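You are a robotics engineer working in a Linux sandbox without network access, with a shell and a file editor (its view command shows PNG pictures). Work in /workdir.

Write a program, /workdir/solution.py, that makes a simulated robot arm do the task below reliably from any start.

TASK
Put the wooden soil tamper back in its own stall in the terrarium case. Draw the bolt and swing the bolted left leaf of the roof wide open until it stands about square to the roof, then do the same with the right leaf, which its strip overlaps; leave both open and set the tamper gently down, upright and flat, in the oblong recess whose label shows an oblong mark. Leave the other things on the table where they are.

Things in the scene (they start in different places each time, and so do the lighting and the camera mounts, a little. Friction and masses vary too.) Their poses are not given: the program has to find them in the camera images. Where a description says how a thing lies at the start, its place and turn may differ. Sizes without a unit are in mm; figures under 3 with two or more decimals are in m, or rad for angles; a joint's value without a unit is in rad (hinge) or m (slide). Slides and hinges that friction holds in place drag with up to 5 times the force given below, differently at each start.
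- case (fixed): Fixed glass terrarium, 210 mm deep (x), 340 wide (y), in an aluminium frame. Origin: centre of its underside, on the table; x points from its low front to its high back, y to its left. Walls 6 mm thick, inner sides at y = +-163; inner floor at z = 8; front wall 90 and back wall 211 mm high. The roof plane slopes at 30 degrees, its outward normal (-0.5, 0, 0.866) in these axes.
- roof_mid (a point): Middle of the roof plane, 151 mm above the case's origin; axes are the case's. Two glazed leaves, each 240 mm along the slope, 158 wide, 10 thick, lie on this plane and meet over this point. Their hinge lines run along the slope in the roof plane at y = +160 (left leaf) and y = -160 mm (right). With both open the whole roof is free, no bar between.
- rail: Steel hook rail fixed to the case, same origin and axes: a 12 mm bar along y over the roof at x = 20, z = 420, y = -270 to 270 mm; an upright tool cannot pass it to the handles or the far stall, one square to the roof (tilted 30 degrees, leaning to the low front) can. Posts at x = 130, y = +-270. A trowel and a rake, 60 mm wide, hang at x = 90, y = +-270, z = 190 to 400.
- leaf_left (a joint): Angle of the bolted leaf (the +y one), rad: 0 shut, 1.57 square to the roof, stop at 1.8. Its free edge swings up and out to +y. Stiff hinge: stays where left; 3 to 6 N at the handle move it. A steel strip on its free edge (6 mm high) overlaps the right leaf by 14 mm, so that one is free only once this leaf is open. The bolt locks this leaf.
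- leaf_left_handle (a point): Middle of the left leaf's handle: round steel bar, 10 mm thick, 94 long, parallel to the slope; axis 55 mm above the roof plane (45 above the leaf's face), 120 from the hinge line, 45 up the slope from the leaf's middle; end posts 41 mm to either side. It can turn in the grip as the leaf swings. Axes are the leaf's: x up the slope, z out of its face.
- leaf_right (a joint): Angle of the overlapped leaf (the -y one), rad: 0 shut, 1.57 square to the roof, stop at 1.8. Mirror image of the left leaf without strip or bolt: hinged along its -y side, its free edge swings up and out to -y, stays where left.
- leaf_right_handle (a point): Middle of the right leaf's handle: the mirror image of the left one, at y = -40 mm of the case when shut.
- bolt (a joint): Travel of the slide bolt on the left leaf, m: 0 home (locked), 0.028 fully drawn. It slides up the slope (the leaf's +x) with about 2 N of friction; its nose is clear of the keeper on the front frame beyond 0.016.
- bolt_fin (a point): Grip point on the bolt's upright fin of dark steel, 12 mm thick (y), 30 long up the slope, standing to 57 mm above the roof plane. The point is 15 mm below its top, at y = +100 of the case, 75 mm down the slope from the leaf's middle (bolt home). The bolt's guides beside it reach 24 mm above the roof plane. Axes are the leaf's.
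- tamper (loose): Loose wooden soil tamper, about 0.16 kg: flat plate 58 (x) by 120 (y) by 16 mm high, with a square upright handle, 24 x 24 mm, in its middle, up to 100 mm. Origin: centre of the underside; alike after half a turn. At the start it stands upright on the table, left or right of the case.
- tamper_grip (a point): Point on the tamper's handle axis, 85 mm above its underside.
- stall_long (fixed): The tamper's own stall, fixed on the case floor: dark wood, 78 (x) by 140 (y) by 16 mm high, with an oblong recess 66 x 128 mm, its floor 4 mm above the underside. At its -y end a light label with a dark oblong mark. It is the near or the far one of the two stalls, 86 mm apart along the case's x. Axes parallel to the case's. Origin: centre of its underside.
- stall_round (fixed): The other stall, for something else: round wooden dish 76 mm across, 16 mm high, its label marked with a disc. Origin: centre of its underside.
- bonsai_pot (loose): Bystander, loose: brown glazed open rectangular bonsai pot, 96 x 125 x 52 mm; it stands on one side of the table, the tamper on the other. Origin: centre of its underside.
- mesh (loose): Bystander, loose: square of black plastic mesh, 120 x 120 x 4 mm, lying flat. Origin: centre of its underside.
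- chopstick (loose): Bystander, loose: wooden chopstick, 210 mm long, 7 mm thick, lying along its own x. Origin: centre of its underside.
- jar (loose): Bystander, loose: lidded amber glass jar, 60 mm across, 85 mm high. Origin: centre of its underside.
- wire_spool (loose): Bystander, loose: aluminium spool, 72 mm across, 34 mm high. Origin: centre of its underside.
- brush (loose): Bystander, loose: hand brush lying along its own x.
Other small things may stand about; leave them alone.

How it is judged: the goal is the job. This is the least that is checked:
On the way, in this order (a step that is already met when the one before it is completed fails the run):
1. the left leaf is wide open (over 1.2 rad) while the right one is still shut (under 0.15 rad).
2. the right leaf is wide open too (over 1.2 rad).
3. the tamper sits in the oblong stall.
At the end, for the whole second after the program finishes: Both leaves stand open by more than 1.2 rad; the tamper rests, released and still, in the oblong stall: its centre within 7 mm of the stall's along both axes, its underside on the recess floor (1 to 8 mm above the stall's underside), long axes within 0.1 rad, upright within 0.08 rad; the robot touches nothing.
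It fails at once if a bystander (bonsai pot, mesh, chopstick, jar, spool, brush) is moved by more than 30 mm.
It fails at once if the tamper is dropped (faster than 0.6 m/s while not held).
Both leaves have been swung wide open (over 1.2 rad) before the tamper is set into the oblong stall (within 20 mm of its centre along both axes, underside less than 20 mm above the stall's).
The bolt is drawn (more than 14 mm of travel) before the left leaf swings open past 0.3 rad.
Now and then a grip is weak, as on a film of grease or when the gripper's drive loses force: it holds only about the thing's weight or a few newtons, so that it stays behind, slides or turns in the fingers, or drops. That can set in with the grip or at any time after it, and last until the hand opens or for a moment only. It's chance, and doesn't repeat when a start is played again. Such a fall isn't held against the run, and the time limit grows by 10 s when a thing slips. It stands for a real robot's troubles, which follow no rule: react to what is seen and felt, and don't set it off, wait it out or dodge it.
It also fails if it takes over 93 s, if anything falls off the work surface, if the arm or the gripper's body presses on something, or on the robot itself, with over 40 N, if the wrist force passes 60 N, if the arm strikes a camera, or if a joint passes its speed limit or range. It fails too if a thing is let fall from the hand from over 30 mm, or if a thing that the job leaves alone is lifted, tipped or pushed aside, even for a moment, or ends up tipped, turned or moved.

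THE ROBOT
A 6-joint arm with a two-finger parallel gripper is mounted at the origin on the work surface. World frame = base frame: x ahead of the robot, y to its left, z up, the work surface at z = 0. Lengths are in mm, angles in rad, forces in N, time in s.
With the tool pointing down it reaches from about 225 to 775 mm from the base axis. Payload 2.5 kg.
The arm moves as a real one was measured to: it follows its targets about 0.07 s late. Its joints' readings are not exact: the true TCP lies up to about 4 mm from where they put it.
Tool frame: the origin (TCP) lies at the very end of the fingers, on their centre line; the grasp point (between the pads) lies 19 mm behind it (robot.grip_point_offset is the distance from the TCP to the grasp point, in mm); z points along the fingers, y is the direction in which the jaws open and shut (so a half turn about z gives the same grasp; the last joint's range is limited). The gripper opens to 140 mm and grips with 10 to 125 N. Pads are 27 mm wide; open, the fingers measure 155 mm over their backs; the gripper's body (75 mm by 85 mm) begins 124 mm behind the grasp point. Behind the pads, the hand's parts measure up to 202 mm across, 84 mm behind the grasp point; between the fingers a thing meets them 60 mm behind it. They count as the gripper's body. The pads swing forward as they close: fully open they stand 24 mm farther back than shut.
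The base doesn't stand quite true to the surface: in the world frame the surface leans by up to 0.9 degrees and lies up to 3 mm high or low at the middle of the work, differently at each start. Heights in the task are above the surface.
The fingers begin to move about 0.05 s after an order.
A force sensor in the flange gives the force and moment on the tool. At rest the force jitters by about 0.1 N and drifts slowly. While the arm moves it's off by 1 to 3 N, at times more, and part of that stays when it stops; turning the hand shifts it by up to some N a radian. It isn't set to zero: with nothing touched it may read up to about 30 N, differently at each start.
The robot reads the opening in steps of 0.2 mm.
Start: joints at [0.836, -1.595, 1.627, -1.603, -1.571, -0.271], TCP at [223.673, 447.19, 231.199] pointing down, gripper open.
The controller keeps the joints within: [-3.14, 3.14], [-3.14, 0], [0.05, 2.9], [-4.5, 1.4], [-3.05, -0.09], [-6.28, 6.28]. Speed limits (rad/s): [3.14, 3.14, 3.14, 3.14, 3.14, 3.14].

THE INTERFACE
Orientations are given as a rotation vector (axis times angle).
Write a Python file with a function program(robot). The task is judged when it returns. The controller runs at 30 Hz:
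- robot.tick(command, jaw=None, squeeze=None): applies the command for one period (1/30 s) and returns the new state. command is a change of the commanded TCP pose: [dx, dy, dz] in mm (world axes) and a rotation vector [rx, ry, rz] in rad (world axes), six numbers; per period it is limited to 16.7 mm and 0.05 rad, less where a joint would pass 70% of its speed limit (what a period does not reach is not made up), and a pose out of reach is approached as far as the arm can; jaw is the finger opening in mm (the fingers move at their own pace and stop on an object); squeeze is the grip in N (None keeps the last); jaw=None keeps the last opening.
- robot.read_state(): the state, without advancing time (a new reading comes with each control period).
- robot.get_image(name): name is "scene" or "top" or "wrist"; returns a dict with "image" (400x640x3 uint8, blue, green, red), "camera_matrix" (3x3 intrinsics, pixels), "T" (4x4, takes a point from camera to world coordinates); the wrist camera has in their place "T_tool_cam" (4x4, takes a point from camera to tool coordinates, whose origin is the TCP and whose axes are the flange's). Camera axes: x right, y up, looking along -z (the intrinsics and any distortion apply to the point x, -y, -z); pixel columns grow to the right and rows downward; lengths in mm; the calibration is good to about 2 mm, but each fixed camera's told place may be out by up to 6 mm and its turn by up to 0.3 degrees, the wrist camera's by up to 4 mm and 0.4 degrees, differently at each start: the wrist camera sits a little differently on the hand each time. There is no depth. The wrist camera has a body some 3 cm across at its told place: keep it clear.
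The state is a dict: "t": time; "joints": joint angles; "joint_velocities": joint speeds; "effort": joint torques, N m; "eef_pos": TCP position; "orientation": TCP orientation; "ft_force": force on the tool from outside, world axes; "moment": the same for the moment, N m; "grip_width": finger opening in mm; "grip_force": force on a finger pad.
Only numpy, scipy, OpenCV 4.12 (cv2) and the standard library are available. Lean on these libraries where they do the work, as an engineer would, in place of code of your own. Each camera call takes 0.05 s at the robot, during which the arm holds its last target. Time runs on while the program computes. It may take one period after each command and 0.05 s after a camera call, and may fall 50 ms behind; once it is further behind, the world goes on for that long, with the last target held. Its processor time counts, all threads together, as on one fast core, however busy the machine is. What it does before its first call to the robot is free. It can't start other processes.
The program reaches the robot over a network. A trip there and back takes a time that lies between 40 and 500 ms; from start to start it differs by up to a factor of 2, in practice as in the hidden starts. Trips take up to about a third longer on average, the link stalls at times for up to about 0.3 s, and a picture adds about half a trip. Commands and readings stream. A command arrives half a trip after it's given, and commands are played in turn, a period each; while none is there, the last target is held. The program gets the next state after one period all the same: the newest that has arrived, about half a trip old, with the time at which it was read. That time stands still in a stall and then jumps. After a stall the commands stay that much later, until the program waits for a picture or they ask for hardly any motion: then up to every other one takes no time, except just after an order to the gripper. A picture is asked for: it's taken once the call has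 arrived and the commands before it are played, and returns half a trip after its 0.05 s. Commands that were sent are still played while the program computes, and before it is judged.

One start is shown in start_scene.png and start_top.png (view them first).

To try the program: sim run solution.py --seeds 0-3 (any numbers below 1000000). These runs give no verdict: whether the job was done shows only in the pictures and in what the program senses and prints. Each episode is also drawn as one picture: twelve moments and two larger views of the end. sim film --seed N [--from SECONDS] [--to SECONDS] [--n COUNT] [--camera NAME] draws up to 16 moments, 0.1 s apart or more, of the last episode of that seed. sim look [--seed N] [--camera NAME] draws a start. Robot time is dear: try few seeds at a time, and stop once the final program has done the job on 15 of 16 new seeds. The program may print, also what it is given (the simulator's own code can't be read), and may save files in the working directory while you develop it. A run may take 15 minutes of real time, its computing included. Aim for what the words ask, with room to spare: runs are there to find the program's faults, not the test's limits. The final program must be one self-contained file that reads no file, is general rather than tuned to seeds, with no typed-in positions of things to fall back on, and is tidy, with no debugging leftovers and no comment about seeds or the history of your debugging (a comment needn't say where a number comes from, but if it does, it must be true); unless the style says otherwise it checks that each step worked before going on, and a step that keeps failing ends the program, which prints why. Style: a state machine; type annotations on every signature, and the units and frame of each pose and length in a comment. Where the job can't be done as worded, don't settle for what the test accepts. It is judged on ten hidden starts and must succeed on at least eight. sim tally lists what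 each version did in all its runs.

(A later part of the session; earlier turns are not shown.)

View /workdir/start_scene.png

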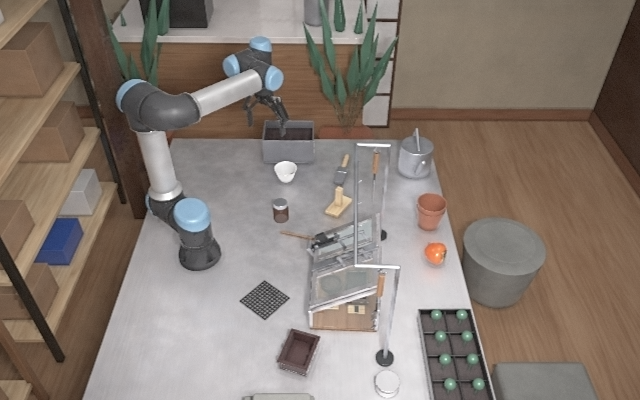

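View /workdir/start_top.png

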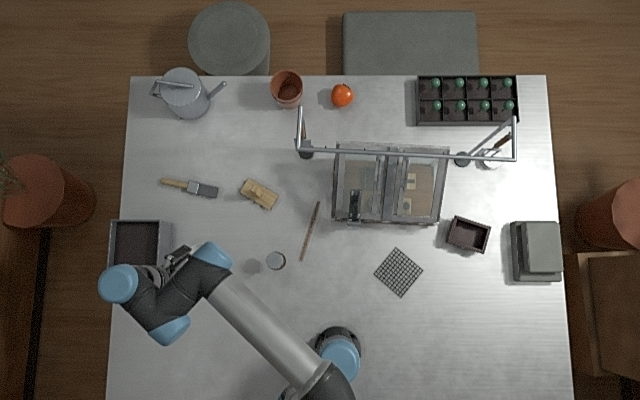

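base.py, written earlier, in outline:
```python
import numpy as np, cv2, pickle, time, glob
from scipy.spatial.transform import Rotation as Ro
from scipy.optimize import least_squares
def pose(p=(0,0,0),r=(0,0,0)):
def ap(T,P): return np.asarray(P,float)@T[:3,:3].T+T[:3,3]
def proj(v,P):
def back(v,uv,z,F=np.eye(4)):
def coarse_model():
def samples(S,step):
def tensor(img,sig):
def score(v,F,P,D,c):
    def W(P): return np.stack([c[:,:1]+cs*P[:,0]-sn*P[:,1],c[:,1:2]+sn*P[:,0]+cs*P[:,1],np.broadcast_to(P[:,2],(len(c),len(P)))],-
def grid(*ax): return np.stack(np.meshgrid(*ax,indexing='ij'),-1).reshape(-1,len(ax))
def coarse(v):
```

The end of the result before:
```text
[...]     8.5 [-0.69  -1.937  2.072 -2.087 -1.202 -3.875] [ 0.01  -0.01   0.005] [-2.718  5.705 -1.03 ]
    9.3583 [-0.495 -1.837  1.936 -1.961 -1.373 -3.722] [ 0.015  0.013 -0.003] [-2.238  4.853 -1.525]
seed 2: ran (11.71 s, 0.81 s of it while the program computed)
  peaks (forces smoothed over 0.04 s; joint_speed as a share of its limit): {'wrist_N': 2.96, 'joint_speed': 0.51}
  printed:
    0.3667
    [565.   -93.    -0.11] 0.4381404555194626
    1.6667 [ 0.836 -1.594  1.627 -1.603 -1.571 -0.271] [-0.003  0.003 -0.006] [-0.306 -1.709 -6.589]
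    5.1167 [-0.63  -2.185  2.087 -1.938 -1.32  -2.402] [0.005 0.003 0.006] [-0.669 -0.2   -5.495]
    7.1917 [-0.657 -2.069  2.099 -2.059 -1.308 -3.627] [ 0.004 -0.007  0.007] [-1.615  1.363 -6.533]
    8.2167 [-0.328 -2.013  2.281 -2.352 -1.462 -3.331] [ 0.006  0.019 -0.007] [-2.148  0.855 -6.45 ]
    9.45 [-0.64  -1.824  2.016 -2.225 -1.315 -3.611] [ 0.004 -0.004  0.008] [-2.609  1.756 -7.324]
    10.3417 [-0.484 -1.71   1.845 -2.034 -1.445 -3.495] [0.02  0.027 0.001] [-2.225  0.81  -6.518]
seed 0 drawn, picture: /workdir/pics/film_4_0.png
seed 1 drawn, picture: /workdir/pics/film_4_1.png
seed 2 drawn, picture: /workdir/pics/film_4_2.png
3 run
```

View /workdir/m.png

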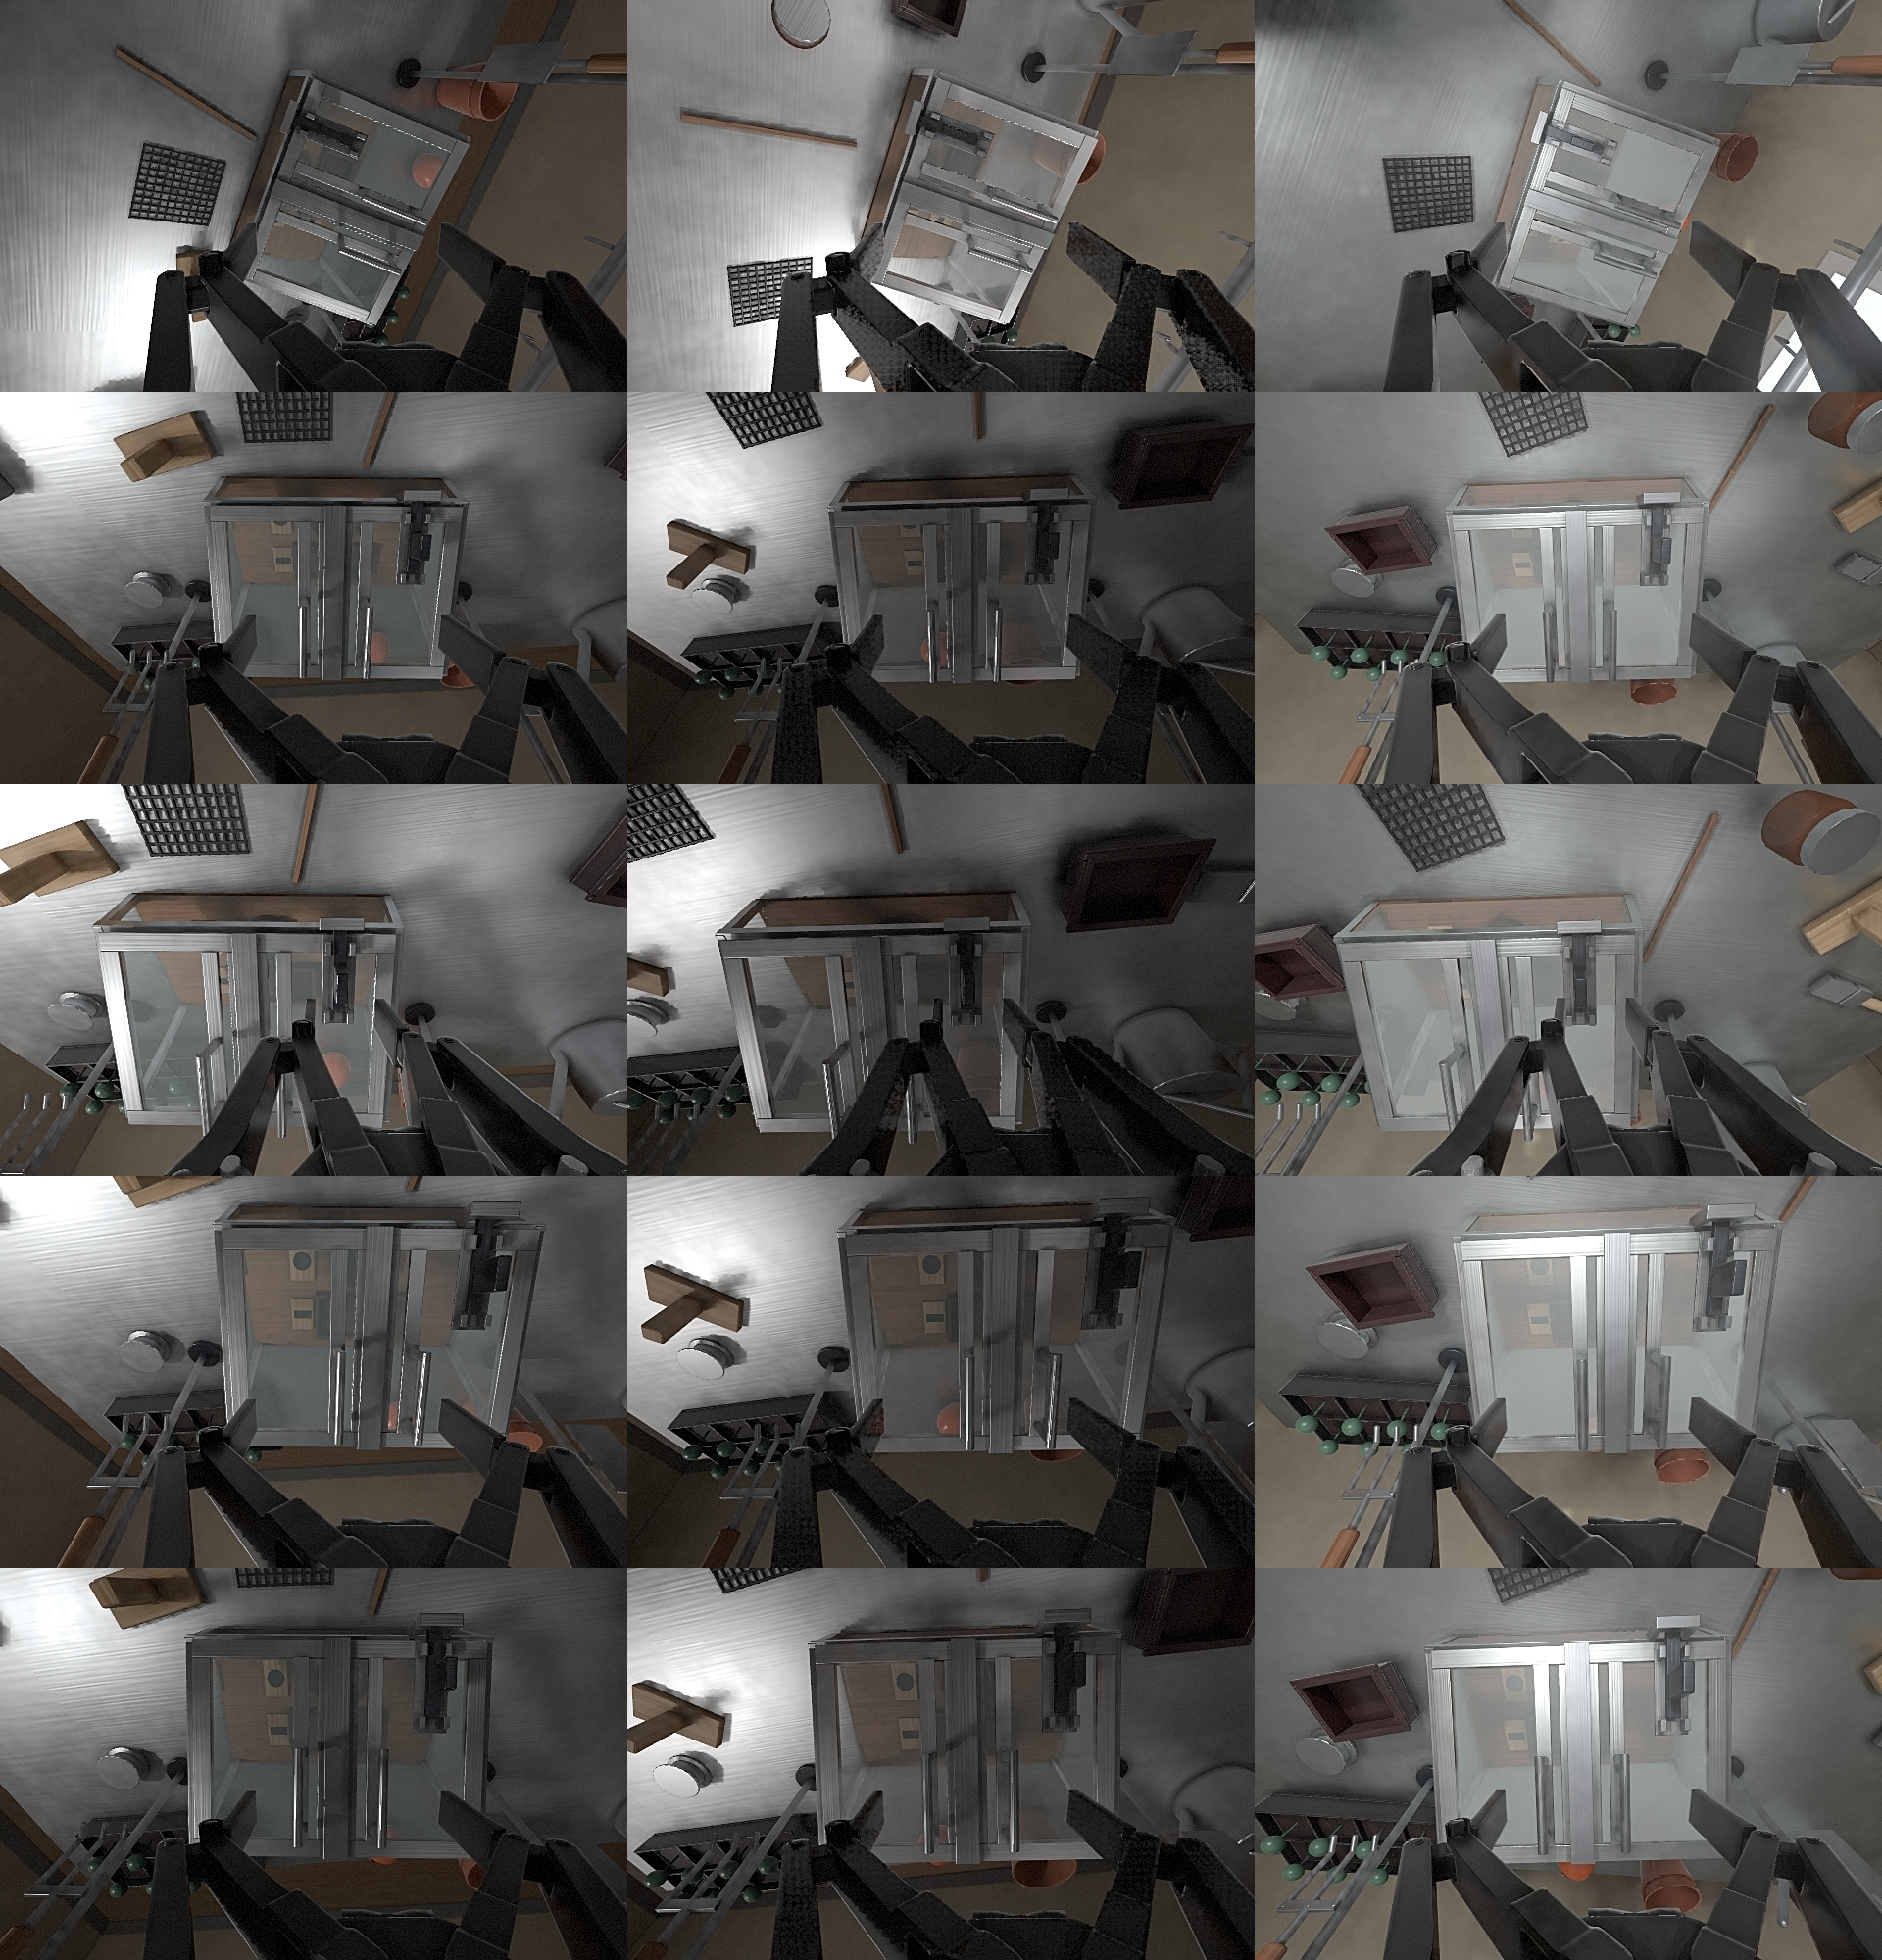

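```bash
cd /workdir; cat >> base.py <<'E'
def rect(v,T,xr,yr,z,k,gridstep=20):
    X,Y=np.meshgrid(np.arange(xr[1],xr[0],-1/k),np.arange(yr[1],yr[0],-1/k),indexing='ij')
    uv=proj(v,ap(T,np.stack([X,Y,X*0+z],-1))).astype(np.float32)
    im=cv2.remap(v['image'],uv,None,cv2.INTER_CUBIC)
    im=(255*np.clip(im/np.percentile(im,98),0,1)**.8).astype(np.uint8)
    for x in range(-400,400,gridstep):
        r=int((xr[1]-x)*k);cv2.line(im,(0,r),(8,r),(0,255,255));cv2.putText(im,str(x),(10,r+4),0,.35,(0,255,255))
        r=int((yr[1]-x)*k);cv2.line(im,(r,0),(r,8),(0,255,255));cv2.putText(im,str(x),(r-10,20),0,.35,(0,255,255))
    return im
E
python3 - <<'E'
from base import *
o=[]
fs=sorted(glob.glob('d/p2*'))
for f in (fs[0],fs[2]):
    D=pickle.load(open(f,'rb'));print(D['C'][:3,3],D['w'][0]['T_tool_cam'],D['w'][0]['camera_matrix']);o.append(np.vstack([rect(D['w'][i],D['C']@ROOF,(-160,140),(-190,190),10,2.5) for i in (2,4,5)]))
cv2.imwrite('m.png',np.hstack(o))
E
```

View /workdir/m.png

```text
[565. -93.   0.] [[  -0.       0.973    0.231   76.246]
 [   1.       0.       0.     -25.365]
 [   0.       0.231   -0.973 -225.805]
 [   0.       0.       0.       1.   ]] [[282.369   0.    321.434]
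 [  0.    282.369 201.527]
 [  0.      0.      1.   ]]
[520. -45.   0.] [[  -0.       0.973    0.231   76.25 ]
 [   1.       0.       0.     -25.376]
 [   0.       0.231   -0.973 -225.797]
 [   0.       0.       0.       1.   ]] [[282.369   0.    321.434]
 [  0.    282.369 201.527]
 [  0.      0.      1.   ]]
```

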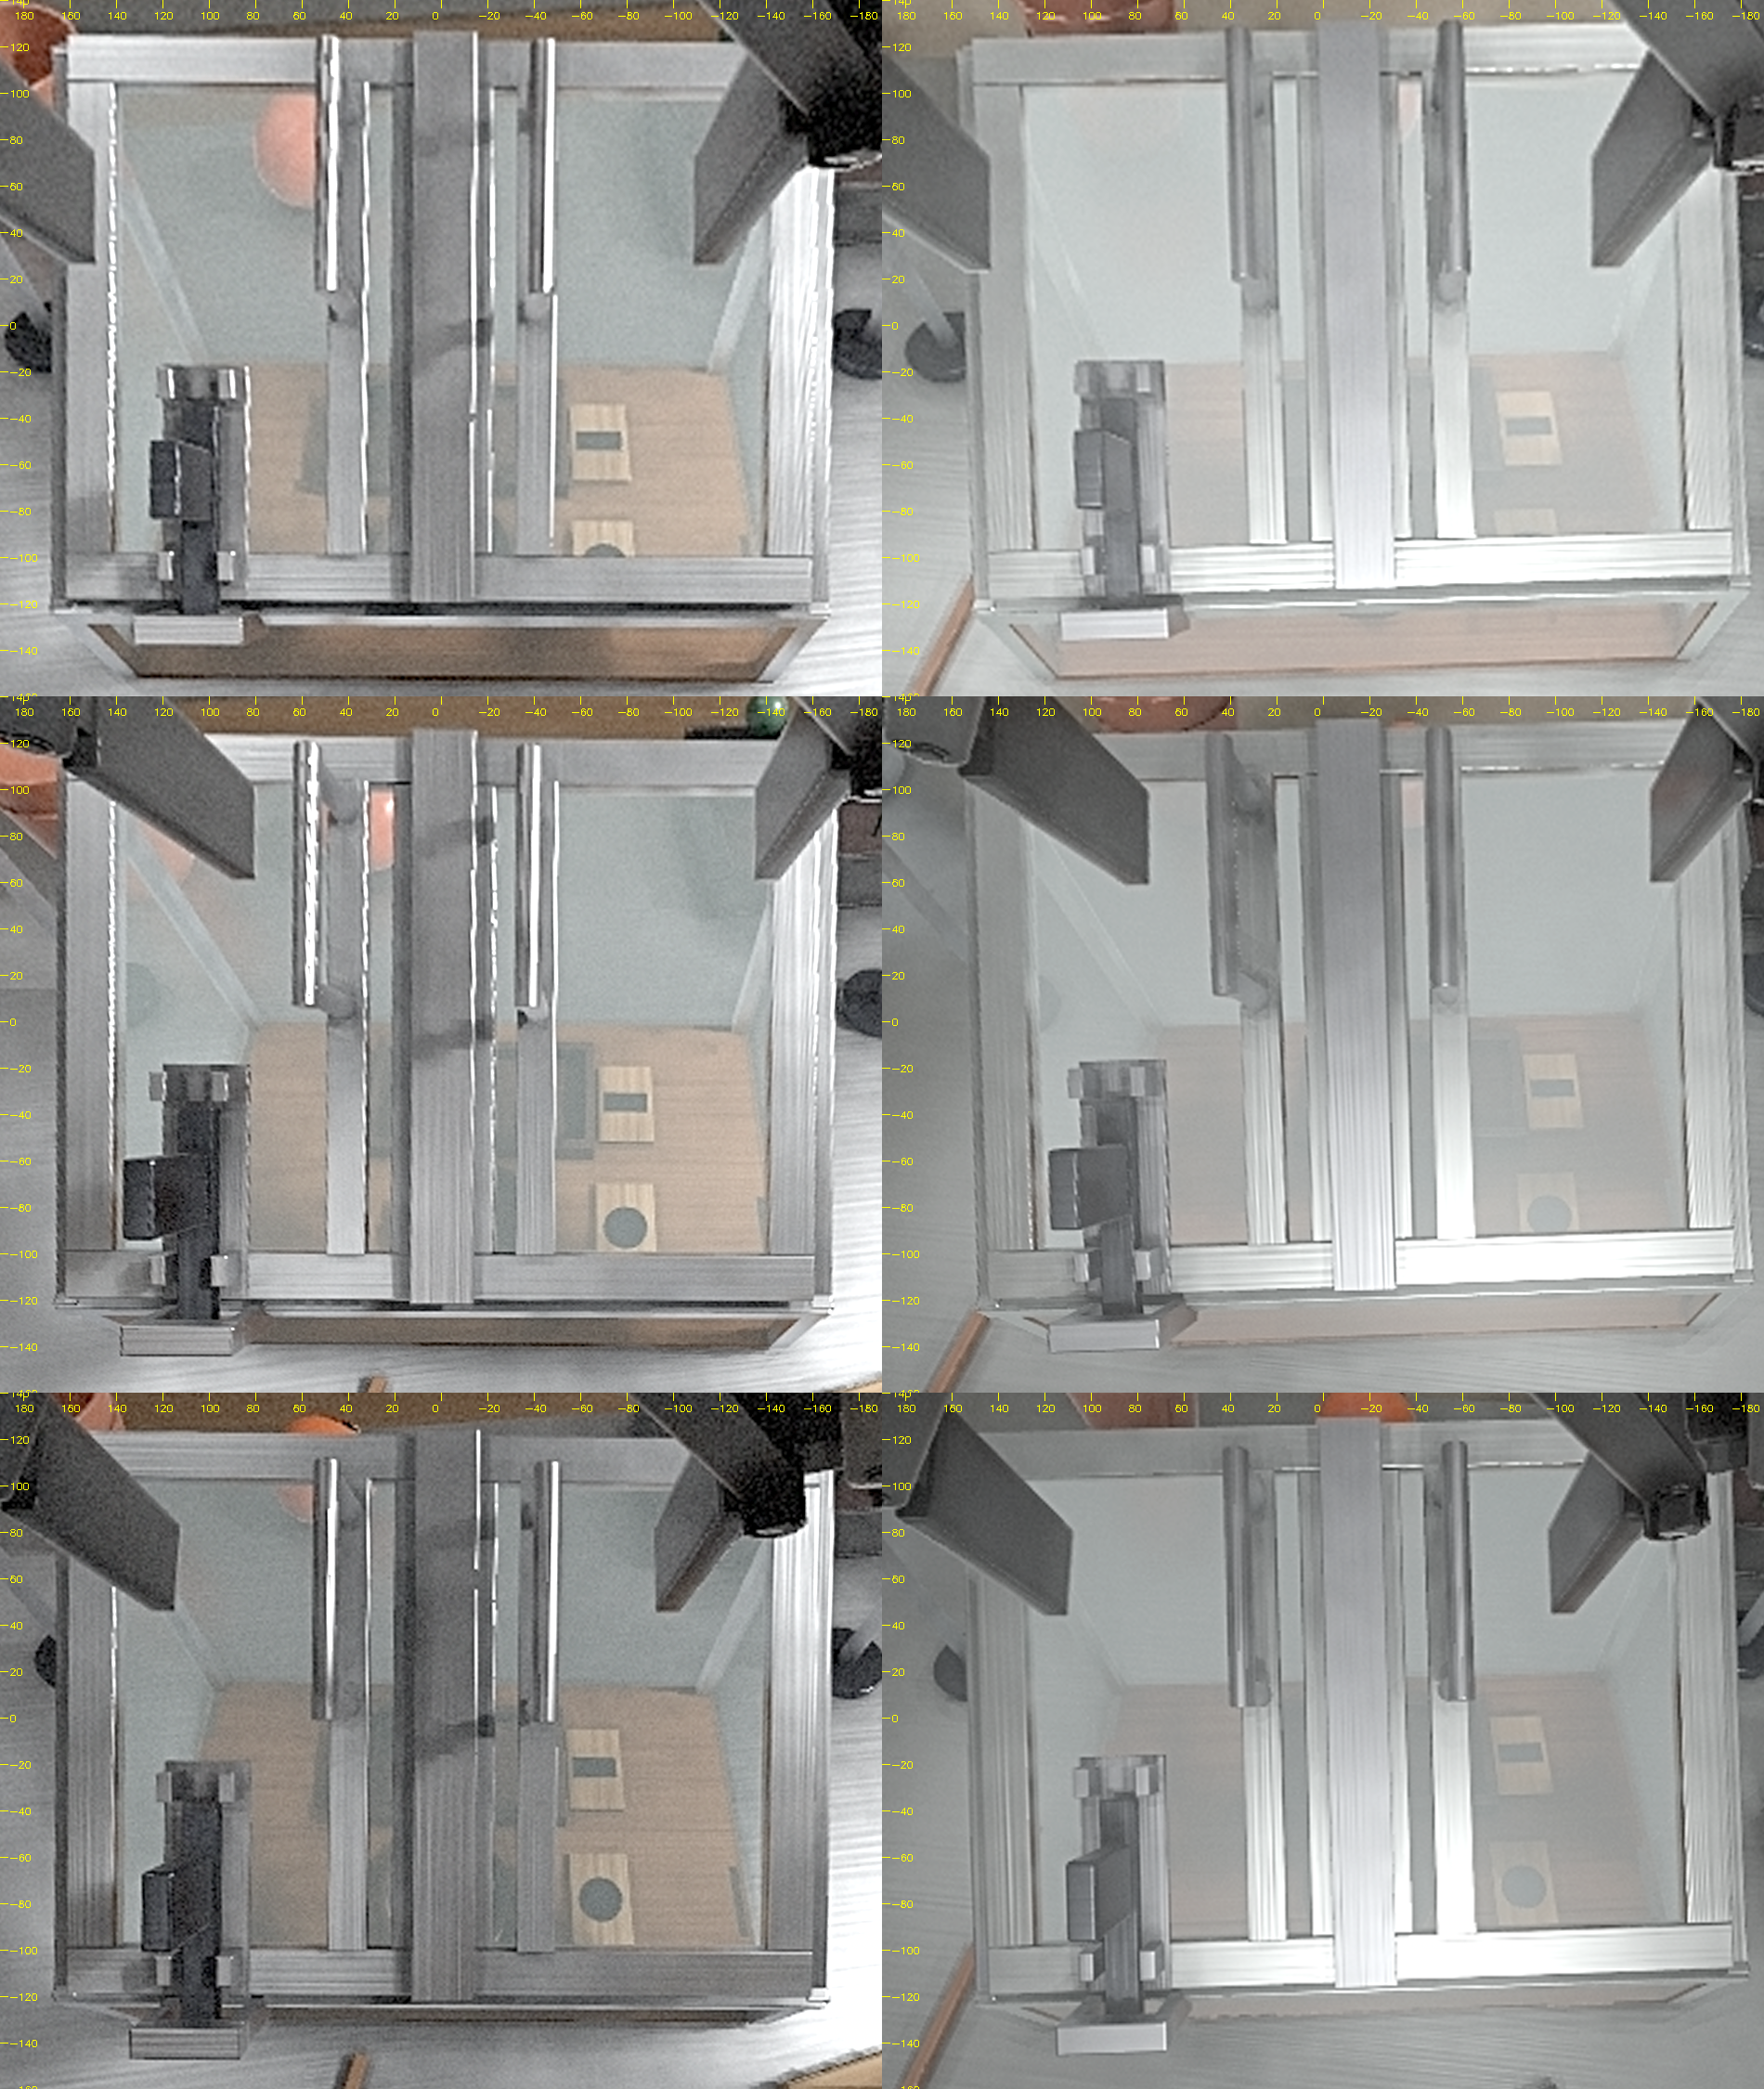

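```bash
cd /workdir; python3 - <<'E'
from base import *
o=[]
S=[]
for s in(1,-1): S+=[[(13.5,70*s,-24),(-13.5,70*s,-24)],[(13.5,70*s,-24),(13.5,70*s,-80)],[(-13.5,70*s,-24),(-13.5,70*s,-80)]]
for f in sorted(glob.glob('d/p2*')):
    D=pickle.load(open(f,'rb'))
    for i in (0,2):
        v=dict(D['w'][i]);v['image']=(255*(v['image']/255)**.6).astype(np.uint8);o.append(draw(v,np.array(S),v['tool'],4)[800:1160,700:2300])
cv2.imwrite('m.png',np.vstack(o))
E
```

View /workdir/m.png

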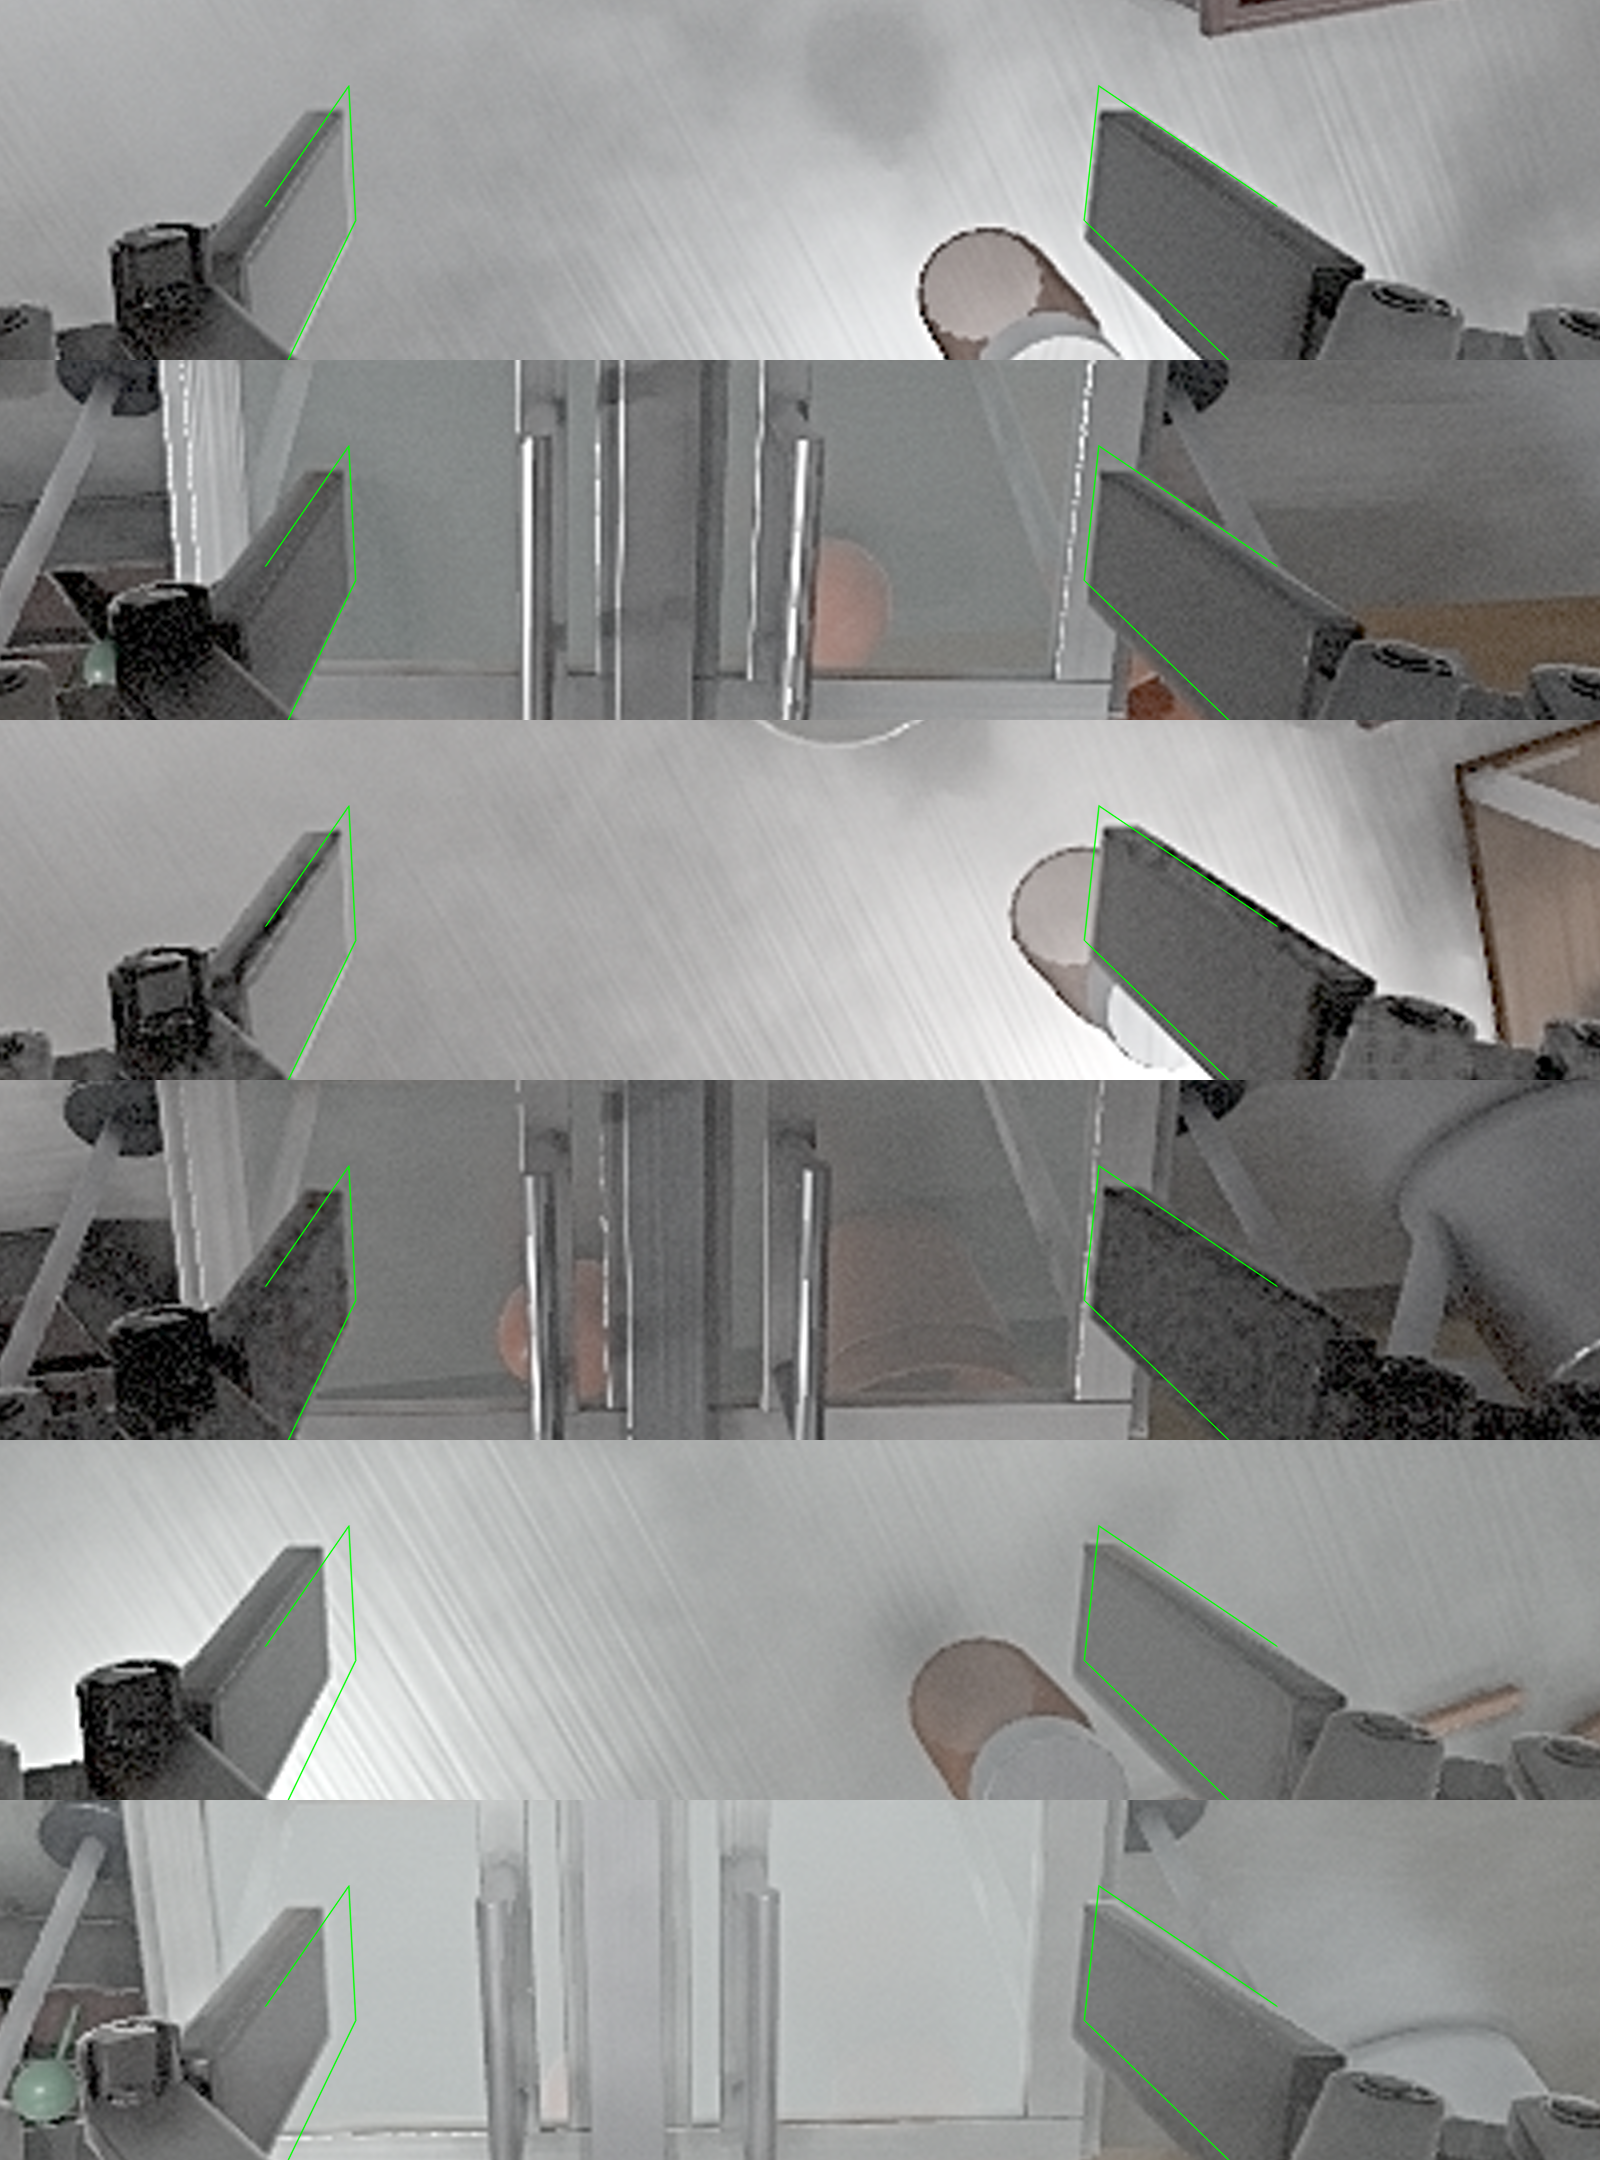

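```bash
cd /workdir; cat > t2.py <<'E'
from base import *
def roof_model():
    S=[]
    for s in (1,-1):
        for y,n in((140,10),(22,10),(32,10),(48,10)): S.append([(-95,y*s,n),(95 if y in(140,22) else -10,y*s,n)])
        S+=[[(100,55*s,10),(100,135*s,10)],[(120,55*s,10),(120,155*s,10)],[(-115,160*s,10),(115,160*s,10)]]
    S+=[[(-100,-135,10),(-100,-55,10)],[(-120,-155,10),(-120,-20,10)],[(-120,20,10),(-120,75,10)],[(-100,52,10),(-100,78,10)],[(-115,-14,16),(115,-14,16)],[(-115,12,16),(115,12,16)]]
    S=list(ap(ROOF,S))
    S+=[[(-106,-160,0),(-106,160,0)]]
    return np.array(S,float)
def pr(c,K,k1,fs=0):
    x=np.stack([c[...,0]/-c[...,2],c[...,1]/c[...,2]],-1);x=x*(1+fs+k1*(x**2).sum(-1,keepdims=True));return x*K[0,0]+K[:2,2]
MASK=np.zeros((400,640),np.uint8);cv2.fillPoly(MASK,[np.array([(135,400),(150,265),(195,250),(240,212),(270,212),(272,270),(265,290),(330,335),(445,335),(470,305),(432,265),(435,212),(470,212),(530,255),(600,262),(640,320),(640,400)])],1)
def edges(g,uv,t,r,L=6):
    n=np.stack([-t[:,1],t[:,0]],1);o=np.arange(-r-1,r+1.01,.5);a=np.linspace(-L,L,9)
    p=(uv[:,None,None]+o[None,:,None,None]*n[:,None,None]+a[None,None,:,None]*t[:,None,None]).astype(np.float32)
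    pf=cv2.remap(g,p.reshape(len(uv),-1,2),None,cv2.INTER_LINEAR).reshape(len(uv),len(o),9).mean(2)
    d=np.abs(pf[:,2:]-pf[:,:-2]);o=o[1:-1]
    i=np.argmax((d*np.exp(-.5*(o/r)**2))[:,1:-1],1)+1;k=np.arange(len(i))
    l,m,h=d[k,i-1],d[k,i],d[k,i+1];ok=(m>=l)&(m>=h)&(m>.02)
    off=o[i]+.25*(l-h)/np.minimum(l+h-2*m,-1e-6)
    return uv+off[:,None]*n,n,ok
def bundle(V,C,S,free):
    P,Dr=samples(S,20);x=np.zeros(14);sig=np.array([20,20,3,.01,.01,.05,3,3,3,.005,.005,.005,.1,.02])*free+1e-9
    G=[cv2.GaussianBlur(np.log(cv2.cvtColor(v['image'],6).astype(np.float32)+20),(0,0),.7) for v in V]
    def f(x,v,P): return pr(ap(np.linalg.inv(v['tool']@v['T_tool_cam']@pose(x[6:9],x[9:12]))@C@pose(x[:3],x[3:6]),P),v['camera_matrix'],x[12],x[13])
    for r in (5,4,3,2,2):
        O=[]
        for v,g in zip(V,G):
            uv=f(x,v,P);t=f(x,v,P+Dr)-uv;t/=np.linalg.norm(t,axis=1,keepdims=True)
            m,n,ok=edges(g,uv,t,r);ok&=cv2.remap(MASK,uv[None].astype(np.float32),None,0,borderValue=1)[0]==0
            O.append((v,P[ok],m[ok],n[ok],ok))
        res=lambda z:np.concatenate([((f(z*sig,v,p)-m)*n).sum(1) for v,p,m,n,_ in O]+[z])
        z=least_squares(res,x/sig,loss='soft_l1',f_scale=.5).x;x=z*sig
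    e=res(z)[:-14];print(x[:3],x[3:6]*57.3,x[6:9],x[9:12]*57.3,x[12:],len(e),np.median(abs(e)))
    return x,f,O
if __name__=='__main__':
  o=[]
  for fn in sorted(glob.glob('d/p2*')):
    D=pickle.load(open(fn,'rb'));V=[D['w'][i] for i in (1,2,4,5)];S=roof_model();P,Dr=samples(S,15)
    C=D['C'];c=np.array([C[0,3],C[1,3],np.arctan2(C[1,0],C[0,0])])+grid(np.arange(-24,25,3),np.arange(-24,25,3),np.arange(-.06,.061,.015))
    s=sum(score(v,tensor(v['image'],1.2),P,Dr,c) for v in V[:2]);c=c[np.argmax(s)];print(c,s.max());C=pose((*c[:2],0),(0,0,c[2]))
    for fr in ([1]*6+[0]*8,[1]*6+[0]*6+[1,0],[1]*12+[0,0],[1]*13+[0],[1]*14): x,f,O=bundle(V,C,S,np.array(fr))
    SS=np.concatenate([np.full(max(2,int(np.linalg.norm(b-a)/20)),i) for i,(a,b) in enumerate(S)])
    E=np.concatenate([((f(x,v,p)-m)*n).sum(1) for v,p,m,n,_ in O]);I=np.concatenate([SS[k[4]] for k in O]);print(np.array([np.median(E[I==i]) for i in range(len(S))]).round(1))
    row=[]
    for v,p,m,n,_ in O[:3:2]:
        im=cv2.resize((255*(v['image']/255)**.7).astype(np.uint8),None,fx=2,fy=2)
        for a,b in zip(m,f(x,v,p)): cv2.circle(im,tuple((a*2+1).astype(int)),1,(0,0,255),-1);cv2.circle(im,tuple((b*2+1).astype(int)),1,(0,255,0),-1)
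        row.append(im[:680,300:1150])
    o.append(np.hstack(row))
    v=V[0];M=v['T_tool_cam']@pose(x[6:9],x[9:12]);print('pads',pr(ap(np.linalg.inv(M),[(11,-70,-24),(-11,-70,-24),(11,70,-24),(-11,70,-24)]),v['camera_matrix'],x[12],x[13]).ravel())
  cv2.imwrite('m.png',np.vstack(o))
E
python3 t2.py
```

View /workdir/m.png

```text
[565.   -93.    -0.11] 1.0487551094463954
[-0.143  0.345  2.851] [ 0.619 -0.188 -0.091] [ 0. -0.  0.] [ 0.  0. -0.] [0. 0.] 422 0.4607378369570386
[-2.9    1.516  4.98 ] [1.087 0.168 0.202] [-0.  0.  0.] [ 0. -0.  0.] [-0.031  0.   ] 434 0.4453831268562739
[-3.285  0.528  1.425] [ 0.325  0.02  -0.322] [2.851 0.974 0.986] [ 0.358  0.366 -0.011] [0. 0.] 458 0.38249145919049243
[-3.805  0.156  1.173] [ 0.287  0.21  -0.222] [ 3.688  1.88  -0.104] [0.227 0.542 0.135] [-0.011  0.   ] 448 0.36671852107095537
[-3.627  0.262  2.451] [ 0.237 -0.031 -0.395] [3.735 0.591 0.923] [0.372 0.519 0.046] [-0.003 -0.003] 446 0.3672353255027423
[-0.1  0.1  0.5  0.1 -0.5  0.2 -0.  -0.5  1.  -0.3 -0.6 -0.  -0.5  0.  -0.5  0.1  0.2  0.5 -0.3  0.1 -0.2]
pads [260.005 226.552 261.444 253.709 445.959 226.802 443.156 254.105]
[586.     66.     -0.135] 0.8545649242237058
[-2.382  0.037  8.386] [0.002 0.386 0.034] [ 0. -0. -0.] [-0. -0.  0.] [0. 0.] 412 0.45648095643072095
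[-4.115  1.751 10.295] [0.679 0.279 0.449] [ 0.  0. -0.] [-0.  0. -0.] [-0.031  0.   ] 427 0.46075809938879386
[-3.122  2.718  3.308] [ 0.317  0.527 -0.28 ] [ 1.294  3.362 -3.564] [ 0.151 -0.053 -0.46 ] [0. 0.] 433 0.3449255630026907
[-4.084  2.855  4.28 ] [0.334 0.742 0.106] [ 2.367  2.071 -3.966] [ 0.274  0.104 -0.109] [-0.017  0.   ] 441 0.32895571926863854
[-2.844  2.706  2.637] [0.261 0.587 0.018] [ 2.042  2.517 -1.645] [ 0.279  0.042 -0.156] [-0.01   0.011] 446 0.34133895255700797
[ 0.2 -0.2  0.5  0.2 -0.5  0.1 -0.2 -0.1  0.5 -0.1 -0.2  0.6 -0.3  0.4  0.3 -0.  -0.3  0.3 -0.1 -0.1  0.1]
pads [258.31  229.613 259.876 257.424 448.615 229.033 445.736 256.836]
[526.    -57.      0.145] 1.0339827220540254
[-0.196 -1.693  3.506] [-0.267  0.386  0.209] [-0. -0. -0.] [ 0. -0. -0.] [0. 0.] 432 0.5187145172094729
[-0.772 -1.344  3.952] [-0.13   0.411  0.25 ] [ 0. -0. -0.] [-0.  0. -0.] [-0.008  0.   ] 436 0.514850767615078
[-3.013  3.08   4.292] [ 0.08   0.344 -0.332] [4.221 0.338 2.33 ] [ 0.305  0.078 -0.557] [0. 0.] 426 0.4616830564120569
[-2.713  2.963  4.274] [ 0.065  0.209 -0.387] [4.196 0.967 2.727] [ 0.209  0.091 -0.595] [0.003 0.   ] 422 0.48523283755858926
[-3.343  2.608  4.817] [-0.154  0.301 -0.501] [ 5.224  0.433 -0.836] [ 0.31   0.223 -0.579] [ 0.003 -0.012] 442 0.4955531953320691
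[ 0.  -0.1  0.6  0.2  1.  -0.1  0.  -0.6  0.2 -0.6 -0.   0.2 -0.1  0.2  0.7 -0.5 -0.3  0.9  0.5 -0.5 -0.3]
pads [256.813 226.755 258.606 253.906 442.539 224.914 440.068 252.187]
```

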